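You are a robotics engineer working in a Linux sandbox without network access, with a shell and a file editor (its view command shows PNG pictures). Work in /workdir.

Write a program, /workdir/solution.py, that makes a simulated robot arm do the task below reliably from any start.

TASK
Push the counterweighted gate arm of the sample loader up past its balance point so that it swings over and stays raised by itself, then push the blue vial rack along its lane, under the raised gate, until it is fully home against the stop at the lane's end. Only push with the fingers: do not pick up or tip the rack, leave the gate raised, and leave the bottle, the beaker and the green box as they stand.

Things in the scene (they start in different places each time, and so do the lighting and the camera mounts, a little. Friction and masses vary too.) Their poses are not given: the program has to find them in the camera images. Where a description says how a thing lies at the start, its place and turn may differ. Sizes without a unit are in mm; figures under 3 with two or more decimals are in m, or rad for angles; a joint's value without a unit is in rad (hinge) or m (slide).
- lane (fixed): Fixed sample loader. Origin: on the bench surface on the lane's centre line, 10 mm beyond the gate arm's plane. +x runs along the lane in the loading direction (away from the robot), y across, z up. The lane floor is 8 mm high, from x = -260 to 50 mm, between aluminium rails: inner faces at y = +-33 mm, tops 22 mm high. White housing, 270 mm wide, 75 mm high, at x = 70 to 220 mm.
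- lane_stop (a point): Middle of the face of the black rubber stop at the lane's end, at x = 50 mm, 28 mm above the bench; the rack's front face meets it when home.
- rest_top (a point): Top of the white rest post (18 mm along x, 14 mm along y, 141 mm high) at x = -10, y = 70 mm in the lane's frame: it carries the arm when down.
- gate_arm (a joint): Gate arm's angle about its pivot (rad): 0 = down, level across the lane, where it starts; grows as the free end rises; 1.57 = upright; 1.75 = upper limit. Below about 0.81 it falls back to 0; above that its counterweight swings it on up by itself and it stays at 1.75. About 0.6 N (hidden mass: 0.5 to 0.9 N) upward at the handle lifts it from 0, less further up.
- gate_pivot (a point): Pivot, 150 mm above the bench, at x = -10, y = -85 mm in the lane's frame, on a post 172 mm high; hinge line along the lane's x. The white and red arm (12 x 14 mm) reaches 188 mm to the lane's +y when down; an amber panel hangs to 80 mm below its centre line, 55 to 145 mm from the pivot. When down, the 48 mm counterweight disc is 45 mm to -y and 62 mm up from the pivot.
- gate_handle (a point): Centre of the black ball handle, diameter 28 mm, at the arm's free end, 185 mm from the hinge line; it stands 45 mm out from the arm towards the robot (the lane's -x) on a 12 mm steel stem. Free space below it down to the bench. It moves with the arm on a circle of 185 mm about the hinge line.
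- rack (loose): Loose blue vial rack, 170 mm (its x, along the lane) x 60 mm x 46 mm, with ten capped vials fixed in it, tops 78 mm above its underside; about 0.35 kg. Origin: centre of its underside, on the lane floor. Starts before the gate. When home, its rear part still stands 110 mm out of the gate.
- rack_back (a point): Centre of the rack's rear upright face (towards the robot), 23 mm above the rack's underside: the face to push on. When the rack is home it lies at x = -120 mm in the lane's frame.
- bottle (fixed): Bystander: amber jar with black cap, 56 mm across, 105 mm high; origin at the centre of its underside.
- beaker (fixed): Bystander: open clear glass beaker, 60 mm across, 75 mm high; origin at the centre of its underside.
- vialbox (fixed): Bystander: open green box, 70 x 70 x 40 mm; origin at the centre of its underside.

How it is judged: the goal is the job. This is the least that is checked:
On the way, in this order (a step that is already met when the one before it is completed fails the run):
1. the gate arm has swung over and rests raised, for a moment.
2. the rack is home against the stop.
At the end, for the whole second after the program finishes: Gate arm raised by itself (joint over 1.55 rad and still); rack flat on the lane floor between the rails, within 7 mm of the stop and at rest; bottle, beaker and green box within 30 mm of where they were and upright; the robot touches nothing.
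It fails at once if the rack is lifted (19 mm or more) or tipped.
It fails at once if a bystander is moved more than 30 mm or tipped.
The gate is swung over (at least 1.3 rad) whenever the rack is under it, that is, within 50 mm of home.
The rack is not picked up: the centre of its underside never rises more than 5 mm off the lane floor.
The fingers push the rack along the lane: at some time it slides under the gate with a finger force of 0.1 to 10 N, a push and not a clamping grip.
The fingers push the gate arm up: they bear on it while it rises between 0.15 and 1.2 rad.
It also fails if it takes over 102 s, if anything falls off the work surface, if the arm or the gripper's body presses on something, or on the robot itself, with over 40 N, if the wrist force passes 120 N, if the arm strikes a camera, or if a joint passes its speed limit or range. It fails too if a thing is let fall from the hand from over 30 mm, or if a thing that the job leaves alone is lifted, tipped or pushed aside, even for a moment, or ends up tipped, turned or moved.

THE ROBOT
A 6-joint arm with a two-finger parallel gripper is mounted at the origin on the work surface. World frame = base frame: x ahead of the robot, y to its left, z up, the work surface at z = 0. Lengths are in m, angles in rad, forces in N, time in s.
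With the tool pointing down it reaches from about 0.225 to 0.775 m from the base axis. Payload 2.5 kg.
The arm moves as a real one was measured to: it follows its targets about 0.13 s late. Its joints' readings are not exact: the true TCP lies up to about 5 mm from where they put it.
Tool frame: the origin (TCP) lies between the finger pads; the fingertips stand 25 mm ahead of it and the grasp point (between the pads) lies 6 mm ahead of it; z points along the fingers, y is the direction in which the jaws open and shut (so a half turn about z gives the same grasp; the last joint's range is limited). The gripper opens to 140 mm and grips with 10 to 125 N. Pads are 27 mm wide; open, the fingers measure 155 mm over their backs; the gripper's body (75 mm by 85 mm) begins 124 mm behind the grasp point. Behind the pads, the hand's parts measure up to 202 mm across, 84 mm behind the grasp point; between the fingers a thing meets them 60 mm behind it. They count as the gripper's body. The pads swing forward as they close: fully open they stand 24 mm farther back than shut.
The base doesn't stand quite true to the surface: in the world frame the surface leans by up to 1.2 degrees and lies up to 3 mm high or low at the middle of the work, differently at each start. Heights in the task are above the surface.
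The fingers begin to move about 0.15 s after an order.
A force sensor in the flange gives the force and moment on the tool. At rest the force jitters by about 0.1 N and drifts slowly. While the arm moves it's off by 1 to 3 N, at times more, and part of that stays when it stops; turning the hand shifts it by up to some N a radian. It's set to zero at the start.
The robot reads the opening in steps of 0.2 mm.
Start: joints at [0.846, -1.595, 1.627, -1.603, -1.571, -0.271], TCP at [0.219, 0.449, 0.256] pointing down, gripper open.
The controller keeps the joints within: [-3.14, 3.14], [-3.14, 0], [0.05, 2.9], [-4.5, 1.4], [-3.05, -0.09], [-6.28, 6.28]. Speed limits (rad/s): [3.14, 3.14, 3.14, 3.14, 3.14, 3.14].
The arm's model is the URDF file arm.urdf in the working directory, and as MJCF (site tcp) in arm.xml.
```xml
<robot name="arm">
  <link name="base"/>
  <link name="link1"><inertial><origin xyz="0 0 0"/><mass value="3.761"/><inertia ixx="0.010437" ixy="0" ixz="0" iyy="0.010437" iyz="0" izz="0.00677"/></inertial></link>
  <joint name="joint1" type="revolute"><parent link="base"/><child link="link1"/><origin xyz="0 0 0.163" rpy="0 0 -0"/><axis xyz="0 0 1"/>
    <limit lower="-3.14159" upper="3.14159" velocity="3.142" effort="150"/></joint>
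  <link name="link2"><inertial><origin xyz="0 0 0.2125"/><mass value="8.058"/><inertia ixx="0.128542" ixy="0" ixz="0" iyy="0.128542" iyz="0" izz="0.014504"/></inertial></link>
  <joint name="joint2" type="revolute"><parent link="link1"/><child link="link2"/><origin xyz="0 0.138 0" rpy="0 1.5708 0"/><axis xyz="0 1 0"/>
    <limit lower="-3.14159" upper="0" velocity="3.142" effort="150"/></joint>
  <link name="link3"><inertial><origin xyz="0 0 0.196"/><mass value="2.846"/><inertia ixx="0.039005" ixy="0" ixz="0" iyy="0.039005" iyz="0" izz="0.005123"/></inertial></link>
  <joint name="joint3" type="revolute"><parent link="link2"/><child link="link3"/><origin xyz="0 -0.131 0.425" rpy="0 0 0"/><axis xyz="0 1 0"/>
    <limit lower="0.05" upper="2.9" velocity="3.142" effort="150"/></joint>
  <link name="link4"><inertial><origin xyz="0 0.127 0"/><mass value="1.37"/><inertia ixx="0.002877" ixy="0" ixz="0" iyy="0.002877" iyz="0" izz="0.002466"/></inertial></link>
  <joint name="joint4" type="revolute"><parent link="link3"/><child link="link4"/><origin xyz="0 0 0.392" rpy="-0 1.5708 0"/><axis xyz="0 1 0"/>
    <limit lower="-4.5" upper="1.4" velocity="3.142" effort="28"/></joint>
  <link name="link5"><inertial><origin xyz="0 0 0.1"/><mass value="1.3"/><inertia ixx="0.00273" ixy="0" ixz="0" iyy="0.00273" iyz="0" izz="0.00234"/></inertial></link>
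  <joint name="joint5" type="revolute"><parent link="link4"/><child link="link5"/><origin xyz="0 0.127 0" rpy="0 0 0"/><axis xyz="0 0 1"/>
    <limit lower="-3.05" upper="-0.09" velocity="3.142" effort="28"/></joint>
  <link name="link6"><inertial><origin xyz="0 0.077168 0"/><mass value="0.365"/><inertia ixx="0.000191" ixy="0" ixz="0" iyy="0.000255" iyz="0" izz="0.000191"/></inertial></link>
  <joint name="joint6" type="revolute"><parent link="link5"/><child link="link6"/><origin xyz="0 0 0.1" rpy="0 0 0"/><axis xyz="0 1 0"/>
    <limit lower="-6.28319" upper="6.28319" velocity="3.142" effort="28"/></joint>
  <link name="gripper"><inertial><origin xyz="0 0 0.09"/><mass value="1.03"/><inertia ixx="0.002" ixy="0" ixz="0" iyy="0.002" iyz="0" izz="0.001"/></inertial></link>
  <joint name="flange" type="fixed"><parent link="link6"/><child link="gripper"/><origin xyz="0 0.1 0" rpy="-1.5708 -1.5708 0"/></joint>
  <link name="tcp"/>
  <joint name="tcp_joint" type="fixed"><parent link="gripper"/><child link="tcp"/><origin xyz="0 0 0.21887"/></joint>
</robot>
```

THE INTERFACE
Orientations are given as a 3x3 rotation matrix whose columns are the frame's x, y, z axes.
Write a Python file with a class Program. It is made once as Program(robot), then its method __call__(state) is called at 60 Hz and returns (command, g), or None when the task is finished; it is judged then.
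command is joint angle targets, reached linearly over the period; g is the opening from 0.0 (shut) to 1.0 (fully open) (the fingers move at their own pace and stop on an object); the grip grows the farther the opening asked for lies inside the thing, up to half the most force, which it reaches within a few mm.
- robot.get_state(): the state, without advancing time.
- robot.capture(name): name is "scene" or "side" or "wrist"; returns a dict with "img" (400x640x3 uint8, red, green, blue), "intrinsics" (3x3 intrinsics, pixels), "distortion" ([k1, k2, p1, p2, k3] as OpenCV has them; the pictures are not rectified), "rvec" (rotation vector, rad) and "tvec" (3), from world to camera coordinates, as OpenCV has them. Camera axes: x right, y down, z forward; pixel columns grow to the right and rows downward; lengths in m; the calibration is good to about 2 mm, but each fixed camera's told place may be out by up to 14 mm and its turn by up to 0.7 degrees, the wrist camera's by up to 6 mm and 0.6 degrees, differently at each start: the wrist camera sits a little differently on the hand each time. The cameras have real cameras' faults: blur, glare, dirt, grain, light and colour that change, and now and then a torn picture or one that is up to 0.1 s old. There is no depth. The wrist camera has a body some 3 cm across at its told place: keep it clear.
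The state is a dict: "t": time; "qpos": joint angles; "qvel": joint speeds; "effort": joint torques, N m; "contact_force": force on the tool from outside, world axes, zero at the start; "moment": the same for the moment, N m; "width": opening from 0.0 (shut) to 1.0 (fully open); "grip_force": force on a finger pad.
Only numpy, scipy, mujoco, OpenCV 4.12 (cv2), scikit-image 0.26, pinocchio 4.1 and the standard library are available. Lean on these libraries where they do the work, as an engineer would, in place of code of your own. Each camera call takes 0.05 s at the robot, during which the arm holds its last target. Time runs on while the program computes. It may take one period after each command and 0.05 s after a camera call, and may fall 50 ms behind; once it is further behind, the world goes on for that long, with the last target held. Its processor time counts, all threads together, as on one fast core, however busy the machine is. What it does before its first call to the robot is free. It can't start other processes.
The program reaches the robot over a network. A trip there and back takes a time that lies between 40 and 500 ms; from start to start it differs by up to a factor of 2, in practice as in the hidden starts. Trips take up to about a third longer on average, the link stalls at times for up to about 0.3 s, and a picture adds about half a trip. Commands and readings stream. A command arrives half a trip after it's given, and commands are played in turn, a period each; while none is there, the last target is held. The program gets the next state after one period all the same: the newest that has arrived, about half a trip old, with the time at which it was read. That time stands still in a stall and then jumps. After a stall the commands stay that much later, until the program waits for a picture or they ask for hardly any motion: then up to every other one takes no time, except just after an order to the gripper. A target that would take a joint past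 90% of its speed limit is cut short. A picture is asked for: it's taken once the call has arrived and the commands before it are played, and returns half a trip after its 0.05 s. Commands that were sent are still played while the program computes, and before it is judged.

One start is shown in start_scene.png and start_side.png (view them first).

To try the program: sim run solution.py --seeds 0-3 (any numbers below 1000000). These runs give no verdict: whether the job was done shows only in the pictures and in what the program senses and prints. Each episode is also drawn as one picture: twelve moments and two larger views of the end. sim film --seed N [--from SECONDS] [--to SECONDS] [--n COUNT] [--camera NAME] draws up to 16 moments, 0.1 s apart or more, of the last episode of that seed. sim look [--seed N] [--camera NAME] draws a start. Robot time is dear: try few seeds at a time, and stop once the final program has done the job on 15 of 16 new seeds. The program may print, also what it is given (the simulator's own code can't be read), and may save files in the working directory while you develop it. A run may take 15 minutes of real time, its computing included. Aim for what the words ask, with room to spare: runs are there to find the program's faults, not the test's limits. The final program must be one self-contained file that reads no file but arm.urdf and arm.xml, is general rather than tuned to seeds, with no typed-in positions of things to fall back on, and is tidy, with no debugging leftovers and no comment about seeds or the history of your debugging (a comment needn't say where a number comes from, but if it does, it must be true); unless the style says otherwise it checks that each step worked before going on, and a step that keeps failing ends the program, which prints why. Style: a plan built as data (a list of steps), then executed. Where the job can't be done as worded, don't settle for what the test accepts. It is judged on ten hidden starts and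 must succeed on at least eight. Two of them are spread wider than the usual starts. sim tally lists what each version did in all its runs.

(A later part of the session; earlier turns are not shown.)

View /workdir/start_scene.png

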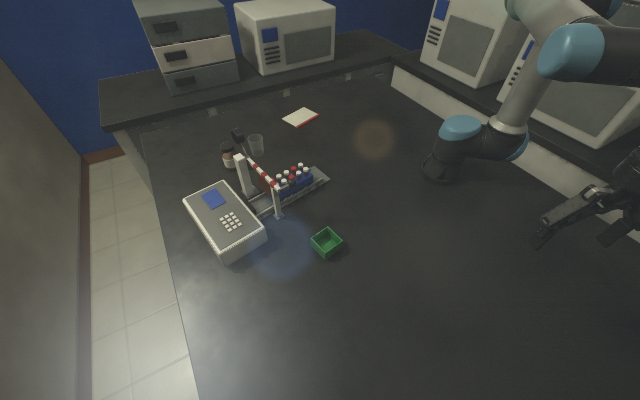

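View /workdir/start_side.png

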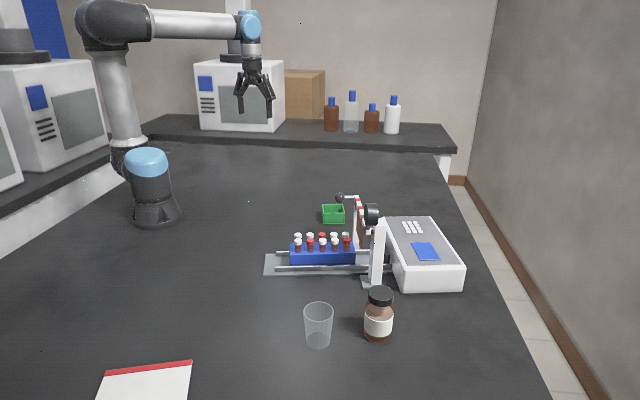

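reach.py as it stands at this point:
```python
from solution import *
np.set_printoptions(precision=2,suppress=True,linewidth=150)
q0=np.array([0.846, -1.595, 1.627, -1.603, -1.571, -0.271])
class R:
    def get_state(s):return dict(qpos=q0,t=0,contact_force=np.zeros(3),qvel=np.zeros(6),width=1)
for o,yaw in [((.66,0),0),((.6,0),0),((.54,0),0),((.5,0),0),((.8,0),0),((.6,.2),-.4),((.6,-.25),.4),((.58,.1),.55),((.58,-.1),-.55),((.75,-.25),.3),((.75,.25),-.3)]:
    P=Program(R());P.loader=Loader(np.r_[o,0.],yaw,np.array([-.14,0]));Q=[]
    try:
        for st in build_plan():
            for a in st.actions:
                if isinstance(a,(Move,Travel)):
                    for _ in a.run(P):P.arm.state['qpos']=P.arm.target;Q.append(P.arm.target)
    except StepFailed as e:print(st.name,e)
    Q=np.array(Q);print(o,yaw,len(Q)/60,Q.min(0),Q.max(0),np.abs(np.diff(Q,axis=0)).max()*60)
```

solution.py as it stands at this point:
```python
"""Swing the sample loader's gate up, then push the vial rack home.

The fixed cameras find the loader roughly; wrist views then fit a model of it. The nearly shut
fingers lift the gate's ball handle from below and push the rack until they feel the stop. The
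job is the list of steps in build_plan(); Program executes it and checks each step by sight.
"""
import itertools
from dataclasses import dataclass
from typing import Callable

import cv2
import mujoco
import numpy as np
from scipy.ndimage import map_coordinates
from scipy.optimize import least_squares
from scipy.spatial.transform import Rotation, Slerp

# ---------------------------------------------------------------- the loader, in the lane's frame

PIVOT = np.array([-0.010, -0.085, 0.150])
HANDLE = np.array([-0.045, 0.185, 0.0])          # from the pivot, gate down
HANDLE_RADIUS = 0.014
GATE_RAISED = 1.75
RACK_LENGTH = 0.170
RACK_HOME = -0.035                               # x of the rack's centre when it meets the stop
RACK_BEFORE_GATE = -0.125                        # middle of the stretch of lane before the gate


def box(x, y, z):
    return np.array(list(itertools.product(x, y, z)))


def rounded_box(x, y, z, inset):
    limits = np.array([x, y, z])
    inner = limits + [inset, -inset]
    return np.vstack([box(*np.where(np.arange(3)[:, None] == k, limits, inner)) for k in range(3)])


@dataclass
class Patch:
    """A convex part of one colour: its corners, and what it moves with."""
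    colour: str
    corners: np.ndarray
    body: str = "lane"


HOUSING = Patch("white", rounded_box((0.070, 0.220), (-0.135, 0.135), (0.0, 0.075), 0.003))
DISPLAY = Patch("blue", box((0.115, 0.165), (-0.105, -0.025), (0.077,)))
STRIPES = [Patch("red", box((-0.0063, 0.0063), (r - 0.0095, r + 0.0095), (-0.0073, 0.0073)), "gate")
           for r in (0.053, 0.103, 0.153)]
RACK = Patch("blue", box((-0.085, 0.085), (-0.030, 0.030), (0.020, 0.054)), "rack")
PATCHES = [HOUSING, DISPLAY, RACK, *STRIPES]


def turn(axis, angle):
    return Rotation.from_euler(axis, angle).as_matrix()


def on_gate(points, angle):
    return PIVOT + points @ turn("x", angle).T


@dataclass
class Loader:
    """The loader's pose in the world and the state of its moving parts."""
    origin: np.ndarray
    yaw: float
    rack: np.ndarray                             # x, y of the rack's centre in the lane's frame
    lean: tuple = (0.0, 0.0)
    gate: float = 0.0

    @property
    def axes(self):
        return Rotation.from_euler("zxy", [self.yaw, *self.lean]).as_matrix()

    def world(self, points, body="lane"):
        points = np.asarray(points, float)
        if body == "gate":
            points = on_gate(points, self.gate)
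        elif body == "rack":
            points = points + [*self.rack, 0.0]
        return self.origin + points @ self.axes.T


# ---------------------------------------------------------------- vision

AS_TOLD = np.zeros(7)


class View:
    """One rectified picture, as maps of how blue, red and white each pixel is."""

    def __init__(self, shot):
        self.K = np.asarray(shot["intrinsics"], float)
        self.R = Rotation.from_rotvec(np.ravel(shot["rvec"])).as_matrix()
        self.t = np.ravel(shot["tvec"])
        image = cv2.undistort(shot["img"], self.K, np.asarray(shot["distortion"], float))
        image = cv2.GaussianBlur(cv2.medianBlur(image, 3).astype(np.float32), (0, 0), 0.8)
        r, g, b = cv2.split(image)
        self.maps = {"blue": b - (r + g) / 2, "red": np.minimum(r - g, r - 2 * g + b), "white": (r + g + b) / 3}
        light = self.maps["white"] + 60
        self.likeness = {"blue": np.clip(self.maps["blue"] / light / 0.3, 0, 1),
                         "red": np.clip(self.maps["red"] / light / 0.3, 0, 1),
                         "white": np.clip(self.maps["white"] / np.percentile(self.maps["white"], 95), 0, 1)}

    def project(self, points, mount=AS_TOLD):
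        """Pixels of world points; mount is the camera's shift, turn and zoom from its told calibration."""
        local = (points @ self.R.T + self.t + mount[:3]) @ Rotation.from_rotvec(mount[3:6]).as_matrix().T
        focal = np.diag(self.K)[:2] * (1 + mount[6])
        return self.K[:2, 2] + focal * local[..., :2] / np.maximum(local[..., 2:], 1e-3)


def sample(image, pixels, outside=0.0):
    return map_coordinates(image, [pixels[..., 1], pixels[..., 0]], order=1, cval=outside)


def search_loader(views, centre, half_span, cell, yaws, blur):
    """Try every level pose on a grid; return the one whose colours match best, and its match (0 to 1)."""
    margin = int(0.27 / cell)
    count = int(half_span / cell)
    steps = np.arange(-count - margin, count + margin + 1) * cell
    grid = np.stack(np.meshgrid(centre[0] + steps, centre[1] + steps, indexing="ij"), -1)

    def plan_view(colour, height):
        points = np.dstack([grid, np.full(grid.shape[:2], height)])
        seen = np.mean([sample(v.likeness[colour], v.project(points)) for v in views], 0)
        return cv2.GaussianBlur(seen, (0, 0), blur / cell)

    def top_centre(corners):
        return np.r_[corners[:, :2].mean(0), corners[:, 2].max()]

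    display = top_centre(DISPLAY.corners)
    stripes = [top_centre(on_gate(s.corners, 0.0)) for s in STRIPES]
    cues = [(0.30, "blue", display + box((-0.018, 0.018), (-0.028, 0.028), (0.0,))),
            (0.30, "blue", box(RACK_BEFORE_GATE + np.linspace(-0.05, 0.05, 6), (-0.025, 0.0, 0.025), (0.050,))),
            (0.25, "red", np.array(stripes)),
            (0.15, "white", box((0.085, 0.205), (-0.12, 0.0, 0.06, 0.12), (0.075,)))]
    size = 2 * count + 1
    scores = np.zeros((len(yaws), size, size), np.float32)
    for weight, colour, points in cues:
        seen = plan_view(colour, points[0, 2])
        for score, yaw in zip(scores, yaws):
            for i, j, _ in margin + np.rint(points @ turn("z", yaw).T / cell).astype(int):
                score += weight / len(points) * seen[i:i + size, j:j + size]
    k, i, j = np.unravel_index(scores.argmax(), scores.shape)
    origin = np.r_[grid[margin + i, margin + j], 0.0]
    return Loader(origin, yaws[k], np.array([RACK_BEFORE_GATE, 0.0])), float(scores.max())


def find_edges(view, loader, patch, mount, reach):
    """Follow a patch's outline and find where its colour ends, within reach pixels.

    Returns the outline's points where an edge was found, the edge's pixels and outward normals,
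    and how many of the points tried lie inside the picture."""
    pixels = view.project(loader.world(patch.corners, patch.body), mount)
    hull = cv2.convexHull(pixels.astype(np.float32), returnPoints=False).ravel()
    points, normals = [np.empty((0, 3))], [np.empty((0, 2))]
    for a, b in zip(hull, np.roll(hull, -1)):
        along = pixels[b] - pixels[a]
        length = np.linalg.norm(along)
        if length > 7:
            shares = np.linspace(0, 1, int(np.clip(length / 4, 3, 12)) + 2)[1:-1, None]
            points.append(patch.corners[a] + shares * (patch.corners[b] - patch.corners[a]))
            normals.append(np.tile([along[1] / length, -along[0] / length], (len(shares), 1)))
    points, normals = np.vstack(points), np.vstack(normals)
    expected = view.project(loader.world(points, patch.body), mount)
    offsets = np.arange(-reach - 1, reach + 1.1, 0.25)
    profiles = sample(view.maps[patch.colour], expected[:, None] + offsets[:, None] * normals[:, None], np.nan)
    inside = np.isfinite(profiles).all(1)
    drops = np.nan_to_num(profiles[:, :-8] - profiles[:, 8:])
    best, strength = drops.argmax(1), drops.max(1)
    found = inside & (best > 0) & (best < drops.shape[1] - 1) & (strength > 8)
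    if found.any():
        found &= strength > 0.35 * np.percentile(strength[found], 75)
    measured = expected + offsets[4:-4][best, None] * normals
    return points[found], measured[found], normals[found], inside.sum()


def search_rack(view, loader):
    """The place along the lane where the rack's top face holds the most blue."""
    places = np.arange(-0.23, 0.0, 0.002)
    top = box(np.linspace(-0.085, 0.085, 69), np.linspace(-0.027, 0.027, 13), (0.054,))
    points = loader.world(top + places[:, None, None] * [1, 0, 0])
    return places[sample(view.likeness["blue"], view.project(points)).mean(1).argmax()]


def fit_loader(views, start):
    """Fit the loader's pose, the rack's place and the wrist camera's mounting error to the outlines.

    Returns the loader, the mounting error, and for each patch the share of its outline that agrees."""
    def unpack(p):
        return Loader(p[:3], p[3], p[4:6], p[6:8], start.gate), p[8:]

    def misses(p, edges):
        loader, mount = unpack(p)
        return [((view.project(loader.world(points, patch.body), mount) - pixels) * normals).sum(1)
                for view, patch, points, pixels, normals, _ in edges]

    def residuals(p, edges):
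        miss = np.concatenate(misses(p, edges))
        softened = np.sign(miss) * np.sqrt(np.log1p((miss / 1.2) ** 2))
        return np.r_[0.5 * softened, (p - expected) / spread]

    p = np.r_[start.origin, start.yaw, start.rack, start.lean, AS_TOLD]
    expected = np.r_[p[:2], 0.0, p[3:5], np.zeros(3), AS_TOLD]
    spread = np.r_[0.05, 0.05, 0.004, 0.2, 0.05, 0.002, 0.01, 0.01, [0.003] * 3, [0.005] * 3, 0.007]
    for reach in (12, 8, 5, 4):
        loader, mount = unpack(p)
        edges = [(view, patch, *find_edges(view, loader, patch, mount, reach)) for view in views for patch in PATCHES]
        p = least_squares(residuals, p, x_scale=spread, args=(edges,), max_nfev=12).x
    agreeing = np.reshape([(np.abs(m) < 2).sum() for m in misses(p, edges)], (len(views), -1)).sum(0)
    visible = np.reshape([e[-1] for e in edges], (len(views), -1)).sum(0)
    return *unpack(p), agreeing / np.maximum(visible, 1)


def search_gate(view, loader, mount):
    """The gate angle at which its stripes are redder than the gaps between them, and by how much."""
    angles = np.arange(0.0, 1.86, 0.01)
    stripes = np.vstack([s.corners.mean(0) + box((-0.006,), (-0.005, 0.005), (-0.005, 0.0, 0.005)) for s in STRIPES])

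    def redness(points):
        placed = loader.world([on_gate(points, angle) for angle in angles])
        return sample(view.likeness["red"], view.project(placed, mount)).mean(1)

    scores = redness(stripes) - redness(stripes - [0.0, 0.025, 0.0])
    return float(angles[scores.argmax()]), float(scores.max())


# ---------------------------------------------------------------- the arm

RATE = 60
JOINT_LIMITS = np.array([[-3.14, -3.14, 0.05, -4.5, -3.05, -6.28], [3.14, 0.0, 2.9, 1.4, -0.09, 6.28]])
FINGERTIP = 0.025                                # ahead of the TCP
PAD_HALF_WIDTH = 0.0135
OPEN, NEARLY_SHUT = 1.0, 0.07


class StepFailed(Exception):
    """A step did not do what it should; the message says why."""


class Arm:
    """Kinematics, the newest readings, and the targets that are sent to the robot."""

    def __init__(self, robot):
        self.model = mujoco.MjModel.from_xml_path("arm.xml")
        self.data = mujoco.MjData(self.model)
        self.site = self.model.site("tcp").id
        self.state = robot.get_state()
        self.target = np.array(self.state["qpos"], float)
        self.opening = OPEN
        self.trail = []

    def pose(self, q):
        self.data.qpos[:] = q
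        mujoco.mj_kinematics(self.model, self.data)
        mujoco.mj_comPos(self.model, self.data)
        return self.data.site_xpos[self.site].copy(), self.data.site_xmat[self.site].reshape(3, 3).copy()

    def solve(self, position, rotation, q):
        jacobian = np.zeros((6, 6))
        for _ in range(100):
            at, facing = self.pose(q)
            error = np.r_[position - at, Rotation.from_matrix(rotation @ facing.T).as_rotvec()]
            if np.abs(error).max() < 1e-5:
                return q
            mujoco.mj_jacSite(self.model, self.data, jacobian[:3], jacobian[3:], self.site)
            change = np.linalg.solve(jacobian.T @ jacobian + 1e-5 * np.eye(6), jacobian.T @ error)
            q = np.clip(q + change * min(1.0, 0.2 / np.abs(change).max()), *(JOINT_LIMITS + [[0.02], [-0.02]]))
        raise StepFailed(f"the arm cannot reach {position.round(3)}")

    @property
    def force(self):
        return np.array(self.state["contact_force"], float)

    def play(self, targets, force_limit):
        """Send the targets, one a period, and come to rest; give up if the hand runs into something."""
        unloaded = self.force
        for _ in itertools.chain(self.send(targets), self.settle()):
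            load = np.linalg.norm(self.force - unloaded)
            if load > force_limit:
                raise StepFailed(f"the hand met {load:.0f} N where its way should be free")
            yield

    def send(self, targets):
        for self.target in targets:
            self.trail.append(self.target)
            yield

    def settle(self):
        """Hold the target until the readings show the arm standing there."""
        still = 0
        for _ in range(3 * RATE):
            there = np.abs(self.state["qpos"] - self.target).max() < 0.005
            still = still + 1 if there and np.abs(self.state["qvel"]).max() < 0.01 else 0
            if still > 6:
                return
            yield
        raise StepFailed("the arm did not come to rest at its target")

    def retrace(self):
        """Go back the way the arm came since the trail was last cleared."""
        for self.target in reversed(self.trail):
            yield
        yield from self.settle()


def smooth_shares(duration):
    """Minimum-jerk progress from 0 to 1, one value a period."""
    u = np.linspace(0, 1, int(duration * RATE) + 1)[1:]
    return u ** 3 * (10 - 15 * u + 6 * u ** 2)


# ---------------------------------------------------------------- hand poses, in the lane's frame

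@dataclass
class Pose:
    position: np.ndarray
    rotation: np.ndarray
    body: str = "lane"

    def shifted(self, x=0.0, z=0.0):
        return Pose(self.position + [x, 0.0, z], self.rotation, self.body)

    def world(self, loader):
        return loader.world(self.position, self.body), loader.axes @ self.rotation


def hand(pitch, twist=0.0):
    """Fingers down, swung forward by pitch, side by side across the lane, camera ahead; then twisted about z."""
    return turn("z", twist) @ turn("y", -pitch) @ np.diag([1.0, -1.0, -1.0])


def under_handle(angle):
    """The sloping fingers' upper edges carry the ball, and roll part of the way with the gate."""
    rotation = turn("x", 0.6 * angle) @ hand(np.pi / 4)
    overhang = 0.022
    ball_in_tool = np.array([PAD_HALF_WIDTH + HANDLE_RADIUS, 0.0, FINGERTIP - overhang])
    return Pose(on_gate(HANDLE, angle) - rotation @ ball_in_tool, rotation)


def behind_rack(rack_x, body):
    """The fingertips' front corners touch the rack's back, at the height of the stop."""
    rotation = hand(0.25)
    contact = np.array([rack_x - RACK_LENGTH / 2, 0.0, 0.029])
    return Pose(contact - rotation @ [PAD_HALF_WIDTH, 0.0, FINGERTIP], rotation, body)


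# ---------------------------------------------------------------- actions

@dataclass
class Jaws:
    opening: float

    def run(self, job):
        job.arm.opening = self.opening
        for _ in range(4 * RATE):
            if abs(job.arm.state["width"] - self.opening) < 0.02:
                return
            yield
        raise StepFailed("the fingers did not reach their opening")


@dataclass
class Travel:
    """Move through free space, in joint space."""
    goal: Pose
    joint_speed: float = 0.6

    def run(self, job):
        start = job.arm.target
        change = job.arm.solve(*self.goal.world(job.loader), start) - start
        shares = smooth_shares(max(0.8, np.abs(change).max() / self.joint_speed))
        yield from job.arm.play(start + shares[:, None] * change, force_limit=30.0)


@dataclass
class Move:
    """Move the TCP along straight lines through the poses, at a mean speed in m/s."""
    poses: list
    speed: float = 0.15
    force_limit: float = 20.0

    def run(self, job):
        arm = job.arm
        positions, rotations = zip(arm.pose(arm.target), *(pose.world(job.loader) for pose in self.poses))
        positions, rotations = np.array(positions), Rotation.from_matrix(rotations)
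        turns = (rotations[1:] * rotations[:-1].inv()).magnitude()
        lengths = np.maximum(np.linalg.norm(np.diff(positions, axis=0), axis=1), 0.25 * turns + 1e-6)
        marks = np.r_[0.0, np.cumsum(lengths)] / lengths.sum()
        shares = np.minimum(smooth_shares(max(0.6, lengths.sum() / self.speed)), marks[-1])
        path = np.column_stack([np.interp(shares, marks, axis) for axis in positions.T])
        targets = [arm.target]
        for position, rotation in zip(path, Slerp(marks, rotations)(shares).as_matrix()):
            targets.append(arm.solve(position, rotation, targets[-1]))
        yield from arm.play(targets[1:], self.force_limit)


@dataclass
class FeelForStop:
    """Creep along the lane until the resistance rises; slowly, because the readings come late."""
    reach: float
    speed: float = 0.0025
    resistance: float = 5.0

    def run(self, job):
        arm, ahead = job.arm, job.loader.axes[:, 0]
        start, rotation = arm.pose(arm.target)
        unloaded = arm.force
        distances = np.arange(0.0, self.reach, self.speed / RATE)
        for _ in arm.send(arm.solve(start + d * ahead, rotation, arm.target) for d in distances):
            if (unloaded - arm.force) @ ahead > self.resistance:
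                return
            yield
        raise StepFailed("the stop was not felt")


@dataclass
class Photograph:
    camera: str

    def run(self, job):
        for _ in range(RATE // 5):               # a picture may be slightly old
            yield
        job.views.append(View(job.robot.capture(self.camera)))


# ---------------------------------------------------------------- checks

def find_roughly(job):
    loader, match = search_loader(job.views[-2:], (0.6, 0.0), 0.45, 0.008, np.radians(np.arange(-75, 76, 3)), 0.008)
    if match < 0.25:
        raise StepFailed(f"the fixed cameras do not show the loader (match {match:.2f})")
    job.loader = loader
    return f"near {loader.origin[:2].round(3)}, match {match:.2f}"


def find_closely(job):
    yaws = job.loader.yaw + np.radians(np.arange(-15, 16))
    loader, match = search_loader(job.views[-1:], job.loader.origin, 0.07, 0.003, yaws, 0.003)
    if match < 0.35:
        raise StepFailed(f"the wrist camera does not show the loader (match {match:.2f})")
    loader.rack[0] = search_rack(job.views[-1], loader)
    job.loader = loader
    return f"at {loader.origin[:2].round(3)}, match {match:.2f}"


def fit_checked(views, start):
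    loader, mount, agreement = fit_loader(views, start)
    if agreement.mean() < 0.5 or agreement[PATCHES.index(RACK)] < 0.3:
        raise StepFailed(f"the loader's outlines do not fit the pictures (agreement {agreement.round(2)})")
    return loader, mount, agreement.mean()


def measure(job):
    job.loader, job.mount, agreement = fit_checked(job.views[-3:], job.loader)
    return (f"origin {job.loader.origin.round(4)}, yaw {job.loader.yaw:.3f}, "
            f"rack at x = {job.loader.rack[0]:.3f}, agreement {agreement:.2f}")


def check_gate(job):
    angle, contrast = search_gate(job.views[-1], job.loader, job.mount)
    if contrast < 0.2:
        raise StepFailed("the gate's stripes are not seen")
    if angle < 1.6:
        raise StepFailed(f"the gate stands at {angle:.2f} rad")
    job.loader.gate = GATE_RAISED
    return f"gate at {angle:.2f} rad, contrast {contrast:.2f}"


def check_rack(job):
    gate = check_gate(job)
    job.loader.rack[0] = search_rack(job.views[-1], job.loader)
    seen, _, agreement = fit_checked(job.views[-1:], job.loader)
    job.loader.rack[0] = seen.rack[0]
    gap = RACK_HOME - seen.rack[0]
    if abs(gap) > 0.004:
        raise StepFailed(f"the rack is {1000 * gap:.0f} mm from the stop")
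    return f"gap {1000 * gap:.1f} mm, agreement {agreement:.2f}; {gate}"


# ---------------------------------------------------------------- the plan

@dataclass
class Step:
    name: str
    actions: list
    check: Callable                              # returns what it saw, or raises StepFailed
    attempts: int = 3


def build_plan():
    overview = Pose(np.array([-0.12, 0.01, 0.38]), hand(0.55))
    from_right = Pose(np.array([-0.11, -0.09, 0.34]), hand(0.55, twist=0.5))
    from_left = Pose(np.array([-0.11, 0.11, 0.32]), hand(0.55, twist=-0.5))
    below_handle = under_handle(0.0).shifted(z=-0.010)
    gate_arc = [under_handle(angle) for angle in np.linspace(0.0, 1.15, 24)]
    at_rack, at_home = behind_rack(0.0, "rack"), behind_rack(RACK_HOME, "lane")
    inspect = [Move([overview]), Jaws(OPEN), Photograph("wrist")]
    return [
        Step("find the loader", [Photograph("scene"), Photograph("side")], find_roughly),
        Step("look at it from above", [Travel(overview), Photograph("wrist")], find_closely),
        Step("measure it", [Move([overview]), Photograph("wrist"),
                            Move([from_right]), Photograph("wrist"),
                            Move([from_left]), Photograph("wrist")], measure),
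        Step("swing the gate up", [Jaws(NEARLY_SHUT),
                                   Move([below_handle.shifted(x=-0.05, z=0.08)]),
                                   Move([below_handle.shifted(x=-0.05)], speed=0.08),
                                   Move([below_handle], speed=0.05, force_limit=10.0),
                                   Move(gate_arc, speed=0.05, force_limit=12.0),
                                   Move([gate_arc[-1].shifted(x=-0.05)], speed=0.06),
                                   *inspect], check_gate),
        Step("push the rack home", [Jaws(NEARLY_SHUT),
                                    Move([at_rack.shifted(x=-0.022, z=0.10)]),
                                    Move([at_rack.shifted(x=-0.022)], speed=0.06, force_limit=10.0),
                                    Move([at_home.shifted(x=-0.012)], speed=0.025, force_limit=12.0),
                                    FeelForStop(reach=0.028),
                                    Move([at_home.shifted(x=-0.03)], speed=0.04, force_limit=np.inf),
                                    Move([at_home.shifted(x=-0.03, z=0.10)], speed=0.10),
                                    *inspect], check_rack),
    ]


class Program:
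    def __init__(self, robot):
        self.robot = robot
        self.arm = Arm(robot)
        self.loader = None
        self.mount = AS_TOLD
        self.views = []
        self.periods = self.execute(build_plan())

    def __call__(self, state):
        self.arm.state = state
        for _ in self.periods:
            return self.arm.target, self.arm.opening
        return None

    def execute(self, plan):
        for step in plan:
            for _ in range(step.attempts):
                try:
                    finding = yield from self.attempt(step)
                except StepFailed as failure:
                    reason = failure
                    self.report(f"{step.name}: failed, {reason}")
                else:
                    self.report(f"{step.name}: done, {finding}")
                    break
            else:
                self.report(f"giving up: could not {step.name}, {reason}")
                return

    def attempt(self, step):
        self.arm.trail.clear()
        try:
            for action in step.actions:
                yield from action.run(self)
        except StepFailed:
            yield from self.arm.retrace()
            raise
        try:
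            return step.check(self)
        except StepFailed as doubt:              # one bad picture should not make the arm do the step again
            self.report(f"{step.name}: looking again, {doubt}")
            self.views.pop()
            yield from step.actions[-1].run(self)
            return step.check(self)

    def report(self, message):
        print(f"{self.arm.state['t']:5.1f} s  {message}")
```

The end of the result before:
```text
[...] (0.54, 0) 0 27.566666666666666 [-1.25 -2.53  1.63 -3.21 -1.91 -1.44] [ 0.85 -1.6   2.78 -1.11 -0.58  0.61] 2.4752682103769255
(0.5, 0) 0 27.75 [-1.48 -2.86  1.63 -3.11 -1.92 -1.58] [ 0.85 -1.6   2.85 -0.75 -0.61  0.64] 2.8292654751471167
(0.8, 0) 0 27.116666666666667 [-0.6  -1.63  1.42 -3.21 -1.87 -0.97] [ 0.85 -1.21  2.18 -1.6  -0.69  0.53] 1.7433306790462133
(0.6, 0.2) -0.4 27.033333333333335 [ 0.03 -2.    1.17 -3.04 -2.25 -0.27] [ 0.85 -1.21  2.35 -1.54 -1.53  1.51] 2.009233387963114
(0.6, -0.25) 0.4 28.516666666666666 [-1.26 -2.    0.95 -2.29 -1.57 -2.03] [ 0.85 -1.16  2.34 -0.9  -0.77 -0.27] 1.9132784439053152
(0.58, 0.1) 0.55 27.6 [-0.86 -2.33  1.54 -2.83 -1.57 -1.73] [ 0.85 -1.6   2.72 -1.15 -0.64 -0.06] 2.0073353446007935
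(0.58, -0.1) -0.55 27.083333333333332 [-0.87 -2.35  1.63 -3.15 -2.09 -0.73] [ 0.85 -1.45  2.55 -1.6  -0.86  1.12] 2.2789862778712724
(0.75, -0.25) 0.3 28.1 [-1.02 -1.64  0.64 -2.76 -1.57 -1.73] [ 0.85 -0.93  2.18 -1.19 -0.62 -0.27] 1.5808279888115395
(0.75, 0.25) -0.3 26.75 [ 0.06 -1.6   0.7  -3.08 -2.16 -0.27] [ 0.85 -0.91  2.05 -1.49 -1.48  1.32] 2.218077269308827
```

```bash
cd /workdir; rm build.py; python - <<'E'
s=open('solution.py').read()
a=s.index("        shares = np.minimum(smooth_shares");b=s.index("@dataclass\nclass FeelForStop")
s=s[:a]+'''        knots = np.linspace(0.0, marks[-1], int(lengths.sum() / 0.004) + 2)
        joints = [arm.target]
        for position, rotation in zip(interp1d(marks, positions, axis=0)(knots), Slerp(marks, rotations)(knots)):
            joints.append(arm.solve(position, rotation.as_matrix(), joints[-1]))
        joints = np.array(joints[1:])
        steepest = np.abs(np.diff(joints, axis=0)).max() / knots[1]
        shares = smooth_shares(max(0.6, lengths.sum() / self.speed, steepest / JOINT_SPEED))
        yield from arm.play(CubicSpline(knots, joints)(shares), self.force_limit)


'''+s[b:]
s=s.replace("from scipy.ndimage","from scipy.interpolate import CubicSpline, interp1d\nfrom scipy.ndimage")
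s=s.replace("    joint_speed: float = 0.6\n","").replace("self.joint_speed","JOINT_SPEED").replace("RATE = 60\n","RATE = 60\nJOINT_SPEED = 0.6                                # rad/s, the most that a move averages\n")
s=s.replace("0.6 * angle","0.5 * angle")
open('solution.py','w').write(s)
E
python reach.py; cat solution.py wrap.txt > dev.py; sim run dev.py --seeds 0-1
```

```text
(0.66, 0) 0 29.666666666666668 [-0.8  -2.03  1.63 -3.27 -1.89 -1.15] [ 0.85 -1.49  2.52 -1.6  -0.69  0.56] 1.1307000494252106
(0.6, 0) 0 30.233333333333334 [-0.96 -2.26  1.63 -3.26 -1.9  -1.27] [ 0.85 -1.6   2.66 -1.6  -0.64  0.58] 1.1301376424095189
(0.54, 0) 0 31.4 [-1.22 -2.53  1.63 -3.21 -1.91 -1.44] [ 0.85 -1.6   2.78 -1.24 -0.64  0.61] 1.1276744065646493
(0.5, 0) 0 33.05 [-1.46 -2.86  1.63 -3.11 -1.92 -1.58] [ 0.85 -1.6   2.85 -0.82 -0.64  0.64] 1.1382948178425734
(0.8, 0) 0 29.0 [-0.56 -1.63  1.42 -3.21 -1.87 -0.97] [ 0.85 -1.21  2.18 -1.6  -0.79  0.53] 1.1255263394566617
(0.6, 0.2) -0.4 30.716666666666665 [ 0.03 -2.    1.17 -2.93 -2.25 -0.27] [ 0.85 -1.21  2.29 -1.54 -1.53  1.51] 1.1328845851596103
(0.6, -0.25) 0.4 30.6 [-1.26 -2.    0.95 -2.29 -1.57 -2.03] [ 0.85 -1.16  2.34 -1.01 -0.77 -0.27] 1.1258039040259171
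(0.58, 0.1) 0.55 30.6 [-0.85 -2.33  1.54 -2.83 -1.57 -1.73] [ 0.85 -1.6   2.72 -1.26 -0.66 -0.06] 1.1285942747247923
(0.58, -0.1) -0.55 30.966666666666665 [-0.86 -2.31  1.63 -3.15 -2.09 -0.73] [ 0.85 -1.45  2.55 -1.6  -1.02  1.12] 1.1294976008347324
(0.75, -0.25) 0.3 31.783333333333335 [-1.02 -1.64  0.64 -2.76 -1.57 -1.73] [ 0.85 -0.93  2.18 -1.19 -0.65 -0.27] 1.127333439390208
(0.75, 0.25) -0.3 31.15 [ 0.06 -1.6   0.7  -2.97 -2.16 -0.27] [ 0.85 -0.91  2.   -1.49 -1.5   1.32] 1.1347746458029717
seed 0: stopped at 13.65 s: the program stopped with an error, or used up its computing time (13.65 s)
  peaks (forces smoothed over 0.04 s; joint_speed as a share of its limit): {'wrist_N': 2.08, 'joint_speed': 0.35}
  printed:
    Traceback (most recent call last):
      File "/workdir/dev.py", line 588, in __call__
        o=super().__call__(st)
      File "/workdir/dev.py", line 538, in __call__
        for _ in self.periods:
                 ^^^^^^^^^^^^
      File "/workdir/dev.py", line 546, in execute
        finding = yield from self.attempt(step)
                  ^^^^^^^^^^^^^^^^^^^^^^^^^^^^^
      File "/workdir/dev.py", line 566, in attempt
        return step.check(self)
               ~~~~~~~~~~^^^^^^
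      File "/workdir/dev.py", line 459, in measure
        job.loader, job.mount, agreement = fit_checked(job.views[-3:], job.loader)
                                           ~~~~~~~~~~~^^^^^^^^^^^^^^^^^^^^^^^^^^^^
      File "/workdir/dev.py", line 453, in fit_checked
        if agreement.mean() < 0.5 or agreement[PATCHES.index(RACK)] < 0.3:
                                               ~~~~~~~~~~~~~^^^^^^
      File "<string>", line 13, in __eq__
    ValueError: operands could not be broadcast together with shapes (4,3) (8,3) 
      0.8 s  find the loader: done, near [0.664 0.04 ], match 0.63
      3.7 s  look at it from above: done, at [0.67  0.043], match 0.55
seed 1: stopped at 14.00 s: the program stopped with an error, or used up its computing time (14.0 s)
  peaks (forces smoothed over 0.04 s; joint_speed as a share of its limit): {'wrist_N': 0.99, 'joint_speed': 0.36}
  printed:
    Traceback (most recent call last):
      File "/workdir/dev.py", line 588, in __call__
        o=super().__call__(st)
      File "/workdir/dev.py", line 538, in __call__
        for _ in self.periods:
                 ^^^^^^^^^^^^
      File "/workdir/dev.py", line 546, in execute
        finding = yield from self.attempt(step)
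                  ^^^^^^^^^^^^^^^^^^^^^^^^^^^^^
      File "/workdir/dev.py", line 566, in attempt
        return step.check(self)
               ~~~~~~~~~~^^^^^^
      File "/workdir/dev.py", line 459, in measure
        job.loader, job.mount, agreement = fit_checked(job.views[-3:], job.loader)
                                           ~~~~~~~~~~~^^^^^^^^^^^^^^^^^^^^^^^^^^^^
      File "/workdir/dev.py", line 453, in fit_checked
        if agreement.mean() < 0.5 or agreement[PATCHES.index(RACK)] < 0.3:
                                               ~~~~~~~~~~~~~^^^^^^
      File "<string>", line 13, in __eq__
    ValueError: operands could not be broadcast together with shapes (4,3) (8,3) 
      0.8 s  find the loader: done, near [ 0.68  -0.032], match 0.50
      4.4 s  look at it from above: done, at [0.668 0.001], match 0.92
seed 0 drawn, picture: /workdir/pics/film_9_0.png
seed 1 drawn, picture: /workdir/pics/film_9_1.png
2 run
```

```bash
cd /workdir; sed -i 's/^@dataclass$/@dataclass/; /^class Patch:/!b' solution.py; python - <<'E'
s=open('solution.py').read()
s=s.replace("@dataclass\nclass Patch","@dataclass(eq=False)\nclass Patch")
open('solution.py','w').write(s)
E
cat solution.py wrap.txt > dev.py; sim run dev.py --seeds 0
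```

```text
seed 0: ran (54.29 s, 0.57 s of it while the program computed)
  peaks (forces smoothed over 0.04 s; joint_speed as a share of its limit): {'wrist_N': 27.79, 'joint_speed': 0.35}
  printed:
      0.8 s  find the loader: done, near [0.664 0.04 ], match 0.63
      3.7 s  look at it from above: done, at [0.67  0.043], match 0.55
     13.0 s  measure it: done, origin [0.6711 0.0469 0.0023], yaw -0.189, rack at x = -0.112, agreement 0.79
     30.1 s  swing the gate up: done, gate at 1.77 rad, contrast 0.98
     52.1 s  push the rack home: done, gap -1.4 mm, agreement 0.69; gate at 1.77 rad, contrast 0.98
    data/r_0.671_0.047.pkl Loader(origin=array([0.67110246, 0.04691387, 0.00233125]), yaw=np.float64(-0.1887929712001621), rack=array([-0.03362775,  0.00072417]), lean=array([ 0.00684003, -0.00283244]), gate=1.75) [ 0.0005  0.002  -0.002  -0.0031 -0.0025  0.0009  0.009 ]
seed 0 drawn, picture: /workdir/pics/film_10_0.png
1 run
```

View /workdir/pics/film_10_0.png

```bash
cd /workdir; cat > lg.py <<'E'
import pickle,sys
from solution import *
np.set_printoptions(precision=1,suppress=True,linewidth=150)
D=pickle.load(open(sys.argv[1],'rb'));L=Loader(**D['L'])
class R:
    def get_state(s):return dict(qpos=np.zeros(6))
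A=Arm(R())
for r in D['log'][::int(sys.argv[4])]:
    if float(sys.argv[2])<r[0]<float(sys.argv[3]):
        print('%.2f'%r[0],(A.pose(r[1:7])[0]-L.origin)@L.axes*1e3,(A.pose(r[10:16])[0]-L.origin)@L.axes*1e3,r[7:10]@L.axes,r[16:].round(2))
E
python lg.py data/r_0.671_0.047.pkl 16 49 20; sim film --seed 0 --from 18 --to 27 --n 12 --camera side;  sim film --seed 0 --from 18 --to 27 --n 12 --camera wrist
```

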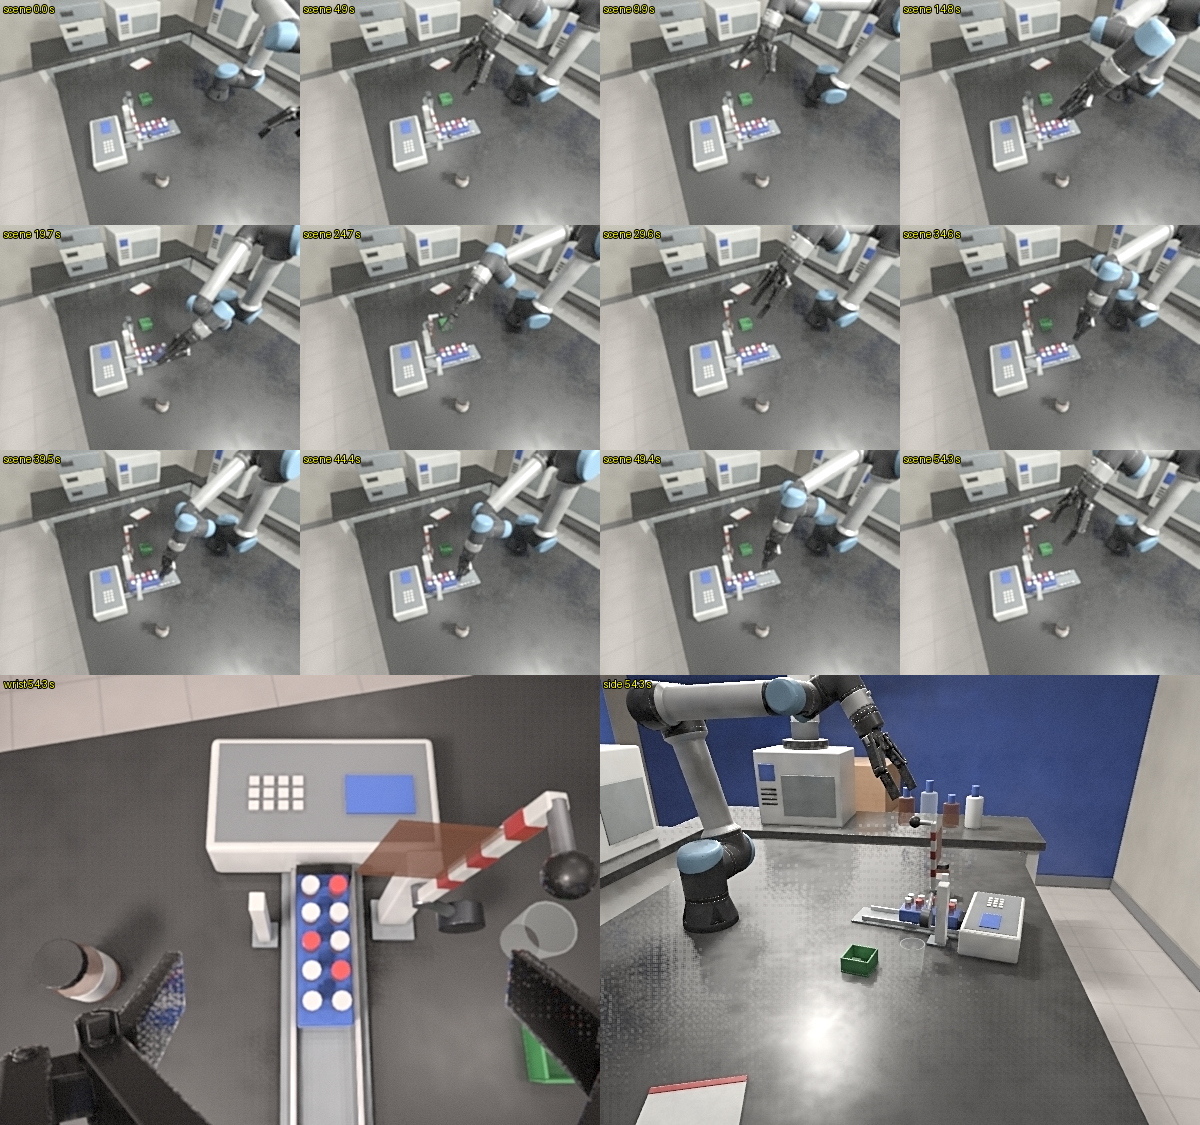

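```text
16.29 [-117.4  105.1  255.2] [-125.9  100.4  206.5] [ 5.9 -6.7  4.3] [0.1 0. ]
16.63 [-123.9  101.4  217.3] [-126.6  100.   202.7] [ 4.9 -4.7  4.2] [0.1 0. ]
16.97 [-126.5  100.   203.3] [-126.6  100.   202.7] [ 4.5 -5.3  4.5] [0.1 0. ]
17.30 [-126.6  100.   202.7] [-126.6  100.   202.6] [ 4.7 -4.8  5.1] [0.1 0. ]
17.63 [-126.6  100.   202.7] [-126.6  100.   180.9] [ 4.8 -4.7  5. ] [0.1 0. ]
17.96 [-126.5  100.1  195.1] [-126.6  100.   134.5] [ 4.3 -4.2  6.2] [0.1 0. ]
18.29 [-126.4  100.1  155.9] [-126.6  100.   122.7] [ 5.4 -4.7  5.3] [0.1 0. ]
18.62 [-126.6  100.   124.9] [-126.6  100.   122.7] [ 4.2 -4.4  4.3] [0.1 0. ]
18.93 [-126.6  100.   122.7] [-126.4  100.   122.7] [ 4.7 -4.7  4.6] [0.1 0. ]
19.29 [-126.6  100.   122.7] [-110.7  100.   122.7] [ 4.6 -4.9  4.6] [0.1 0. ]
19.63 [-119.3  100.1  122.7] [-82.7 100.  122.7] [ 3.7 -4.1  4.7] [0.1 0. ]
19.97 [-92.  100.  122.7] [-76.6 100.  122.7] [ 4.6 -5.   4.8] [0.1 0. ]
20.30 [-77.2 100.  122.7] [-76.6 100.  122.7] [ 4.4 -4.7  4.6] [0.1 0. ]
20.63 [-76.6 100.  122.7] [-76.6 100.  122.9] [ 4.7 -4.9  4.3] [0.1 0. ]
20.95 [-76.6 100.  122.7] [-76.6 100.  125.9] [ 4.6 -4.7  4.4] [0.1 0. ]
21.30 [-76.6 100.  124.2] [-76.6 100.  134.9] [ 4.1 -4.1  4.2] [0.1 0. ]
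21.63 [-76.6 100.  130.6] [-76.6  99.9 151.1] [ 4.8 -4.6  3.5] [0.1 0. ]
21.93 [-76.6 100.2 141.6] [-76.6  97.3 173.8] [ 4.6 -4.4  4.3] [0.1 0.2]
22.15 [-76.7  99.9 152.5] [-76.6  90.3 200.9] [ 4.1 -3.8  3.1] [0.1 0.5]
22.57 [-76.7  97.2 175.8] [-76.6  77.9 229. ] [ 4.  -3.2  3.7] [0.1 0.8]
22.94 [-76.7  90.3 201.5] [-76.6  61.  254.7] [ 2.9 -2.9  4.8] [0.1 0.8]
23.30 [-76.6  76.4 231.6] [-76.6  42.  275.3] [ 4.3 -4.5  5.1] [0.1 0.4]
23.63 [-76.5  59.1 256.9] [-76.6  24.3 289.7] [ 4.6 -5.2  4.7] [0.1 0.2]
23.92 [-76.5  43.  274.2] [-76.6  10.7 298.5] [ 4.9 -6.3  4.3] [0.1 0.1]
24.30 [-76.5  22.8 290.6] [-76.6   2.9 302.8] [ 4.8 -6.6  4.4] [0.1 0. ]
24.60 [-76.6  12.1 297.6] [-76.6   0.2 304.2] [ 4.6 -6.3  5. ] [0.1 0. ]
24.97 [-76.6   3.2 302.6] [-76.6  -0.  304.3] [ 4.6 -6.7  4.7] [0.1 0. ]
25.29 [-76.6   0.3 304.2] [-76.6  -0.  304.3] [ 4.7 -6.8  4.8] [0.1 0. ]
25.62 [-76.6  -0.  304.3] [-78.9  -0.  304.3] [ 4.9 -6.7  4.5] [0.1 0. ]
25.93 [-76.6  -0.  304.3] [-110.    -0.   304.3] [ 5.  -6.8  4.8] [0.1 0. ]
26.28 [-91.4  -0.1 304.3] [-126.6   -0.   304.3] [ 5.  -6.6  4.7] [0.1 0. ]
26.57 [-119.1   -0.   304.5] [-126.6   -0.   304.3] [ 4.7 -7.5  4.7] [0.1 0. ]
26.92 [-126.5   -0.   304.4] [-126.6   -0.   304.3] [ 5.2 -7.4  4.7] [0.1 0. ]
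27.30 [-126.6   -0.   304.3] [-125.4    1.8  317.7] [ 5.3 -7.3  4.7] [0.1 0. ]
27.63 [-126.4    0.2  306.1] [-122.2    6.7  354.9] [ 4.4 -7.1  4.1] [0.1 0. ]
27.96 [-123.9    3.1  329.4] [-120.1    9.8  378.7] [ 5.2 -6.6  3.6] [0.1 0. ]
28.30 [-120.8    8.3  366.6] [-120.   10.  380.] [ 5.2 -4.2  4. ] [0.1 0. ]
28.42 [-120.3    9.5  374.6] [-120.   10.  380.] [ 4.7 -4.6  4.1] [0.1 0. ]
28.97 [-120.   10.  380.] [-120.   10.  380.] [ 5.7 -4.1  2.9] [0.1 0. ]
29.27 [-120.   10.  380.] [-120.   10.  380.] [ 5.6 -4.2  2.9] [0.1 0. ]
29.62 [-120.   10.  380.] [-120.   10.  380.] [ 5.5 -4.1  2.9] [0.6 0. ]
29.95 [-120.   10.  380.] [-120.   10.  380.] [ 5.4 -4.2  2.8] [1. 0.]
30.92 [-120.   10.  380.] [-120.   10.  380.] [ 5.5 -4.2  2.9] [1. 0.]
31.28 [-120.   10.  380.] [-120.   10.  380.] [ 5.8 -4.1  2.8] [1. 0.]
31.55 [-120.   10.  380.] [-120.   10.  380.] [ 5.7 -4.3  2.9] [0.5 0. ]
31.82 [-120.   10.  380.] [-120.9    9.9  378.2] [ 5.7 -4.2  3.1] [0.1 0. ]
32.27 [-120.   10.  380.] [-137.9    8.6  345.1] [ 5.4 -4.3  3.1] [0.1 0. ]
32.62 [-125.3    9.6  369.7] [-175.8    5.6  271.2] [ 5.9 -4.9  4.6] [0.1 0. ]
32.88 [-144.6    8.1  331.9] [-215.5    2.5  193.9] [ 6.9 -5.   3.6] [0.1 0. ]
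33.25 [-188.3    4.6  246.2] [-236.1    0.9  153.7] [ 7.5 -3.6  2.5] [0.1 0. ]
33.61 [-225.5    1.7  174.1] [-238.     0.7  149.9] [ 6.8 -4.1  1.9] [0.1 0. ]
33.94 [-237.6    0.8  150.8] [-238.     0.7  149.9] [ 6.3 -4.7  1.6] [0.1 0. ]
34.27 [-238.     0.7  149.9] [-238.     0.7  149.2] [ 6.4 -4.8  1.9] [0.1 0. ]
34.61 [-238.     0.7  149.9] [-238.     0.7  134.9] [ 6.2 -4.7  1.9] [0.1 0. ]
34.91 [-238.     0.7  144.6] [-238.     0.7  101.8] [ 5.8 -4.5  2.2] [0.1 0. ]
35.24 [-237.9    0.7  122.4] [-238.     0.7   67.5] [ 6.2 -4.9  2.9] [0.1 0. ]
35.59 [-237.9    0.7   85.2] [-238.     0.7   51. ] [ 6.4 -5.1  1.9] [0.1 0. ]
35.93 [-238.1    0.7   57.3] [-238.     0.7   49.9] [ 5.7 -4.7  1.9] [0.1 0. ]
36.28 [-238.1    0.7   50. ] [-238.     0.7   49.9] [ 6.2 -4.5  1.7] [0.1 0. ]
36.61 [-238.     0.7   49.9] [-237.8    0.7   49.9] [ 6.1 -4.4  1.7] [0.1 0. ]
36.93 [-238.     0.7   49.9] [-235.1    0.7   49.9] [ 6.  -4.1  1.5] [0.1 0. ]
37.27 [-236.5    0.7   49.9] [-228.2    0.6   49.9] [ 6.  -5.   1.9] [0.1 0. ]
37.58 [-232.1    0.7   49.8] [-216.9    0.5   49.9] [ 5.7 -4.8  1.3] [0.1 0. ]
37.95 [-221.7    0.6   49.9] [-202.4    0.4   49.9] [ 5.9 -4.3  1.8] [0.1 0. ]
38.27 [-209.5    0.5   49.9] [-186.9    0.3   49.9] [ 5.  -4.   1.4] [0.1 0.4]
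38.61 [-194.3    0.4   49.9] [-172.5    0.2   49.9] [ 4.4 -4.5  1.5] [0.1 0.4]
38.89 [-181.3    0.3   49.9] [-161.2    0.1   49.9] [ 5.1 -4.8  2.1] [0.1 0.4]
39.28 [-166.1    0.1   49.9] [-154.2    0.    49.9] [ 4.9 -4.9  2. ] [0.1 0.4]
39.60 [-157.4    0.1   49.9] [-151.5    0.    49.9] [ 4.8 -4.3  2.5] [0.1 0.4]
39.94 [-152.5    0.    49.9] [-151.3   -0.    49.9] [ 5.1 -4.3  2. ] [0.1 0.4]
40.27 [-151.3    0.    49.9] [-151.    -0.    49.9] [ 4.6 -4.6  2.2] [0.1 0.4]
40.58 [-151.3    0.    49.9] [-150.2   -0.    49.9] [ 5.  -4.5  2.3] [0.1 0.4]
40.95 [-150.5    0.    49.9] [-149.3   -0.    49.9] [ 4.3 -4.6  2.2] [0.1 0.4]
41.28 [-149.8    0.    49.9] [-148.5   -0.    49.9] [ 4.9 -4.5  2.1] [0.1 0.4]
41.62 [-148.9    0.    49.9] [-147.7   -0.    49.9] [ 4.8 -4.3  2. ] [0.1 0.4]
41.95 [-148.1    0.    49.9] [-146.8   -0.    49.9] [ 4.9 -4.7  2.2] [0.1 0.4]
42.25 [-147.3    0.    49.9] [-146.    -0.    49.9] [ 5.2 -4.7  2. ] [0.1 0.4]
42.60 [-146.5    0.    49.9] [-145.2   -0.    49.9] [ 4.9 -5.   2.3] [0.1 0.4]
42.92 [-145.7    0.    49.9] [-144.3   -0.    49.9] [ 5.  -4.7  2.3] [0.1 0.4]
43.27 [-144.8    0.    49.9] [-143.5   -0.    49.9] [ 5.  -4.6  2.5] [0.1 0.4]
43.55 [-144.2    0.    49.9] [-142.7   -0.    49.9] [ 4.6 -4.4  2.1] [0.1 0.4]
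43.88 [-143.3    0.    49.9] [-141.8   -0.    49.9] [ 4.8 -4.7  2.2] [0.1 0.4]
44.26 [-142.5    0.    49.9] [-141.    -0.    49.9] [ 4.9 -4.7  2.1] [0.1 0.4]
44.62 [-141.6    0.    49.9] [-140.2   -0.    49.9] [ 4.7 -4.7  2.3] [0.1 0.4]
44.92 [-140.9    0.    49.9] [-139.3   -0.    49.9] [ 4.6 -4.4  2.2] [0.1 0.4]
45.27 [-140.     0.    49.9] [-138.5   -0.    49.9] [ 4.8 -5.   2. ] [0.1 0.4]
45.56 [-139.4    0.    49.9] [-137.7   -0.    49.9] [ 1.6 -5.1  4.7] [0.1 2. ]
45.92 [-139.     0.1   49.8] [-145.6   -0.    49.9] [-8.3 -4.8 12.8] [0.1 6.9]
46.28 [-138.9    0.3   49.8] [-167.1   -0.    49.9] [-8.  -4.8 12.9] [0.1 7. ]
46.62 [-154.2   -0.    49.9] [-169.3   -0.    49.9] [ 6.9 -5.   1.6] [0.1 0. ]
46.93 [-168.5    0.    49.9] [-169.3   -0.    49.9] [ 6.2 -4.2  1.6] [0.1 0. ]
47.27 [-169.3    0.    49.9] [-169.3   -0.    54.5] [ 6.4 -4.3  1.5] [0.1 0. ]
47.59 [-169.3   -0.    50.2] [-169.3   -0.   103. ] [ 6.3 -4.4  1.4] [0.1 0. ]
47.93 [-169.3   -0.    75.8] [-169.3   -0.   147.2] [ 6.9 -4.   0.4] [0.1 0. ]
48.23 [-168.9    0.   125.6] [-169.3   -0.   149.9] [ 6.  -5.1  1.2] [0.1 0. ]
48.58 [-169.2    0.   149.4] [-169.3   -0.   149.9] [ 6.  -4.9  1.4] [0.1 0. ]
48.95 [-169.3   -0.   149.9] [-168.4    0.2  153.8] [ 6.3 -4.2  1.2] [0.1 0. ]
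picture: /workdir/pics/part_0_0.png
picture: /workdir/pics/part_1_0.png
```

View /workdir/pics/part_0_0.png

View /workdir/pics/part_1_0.png

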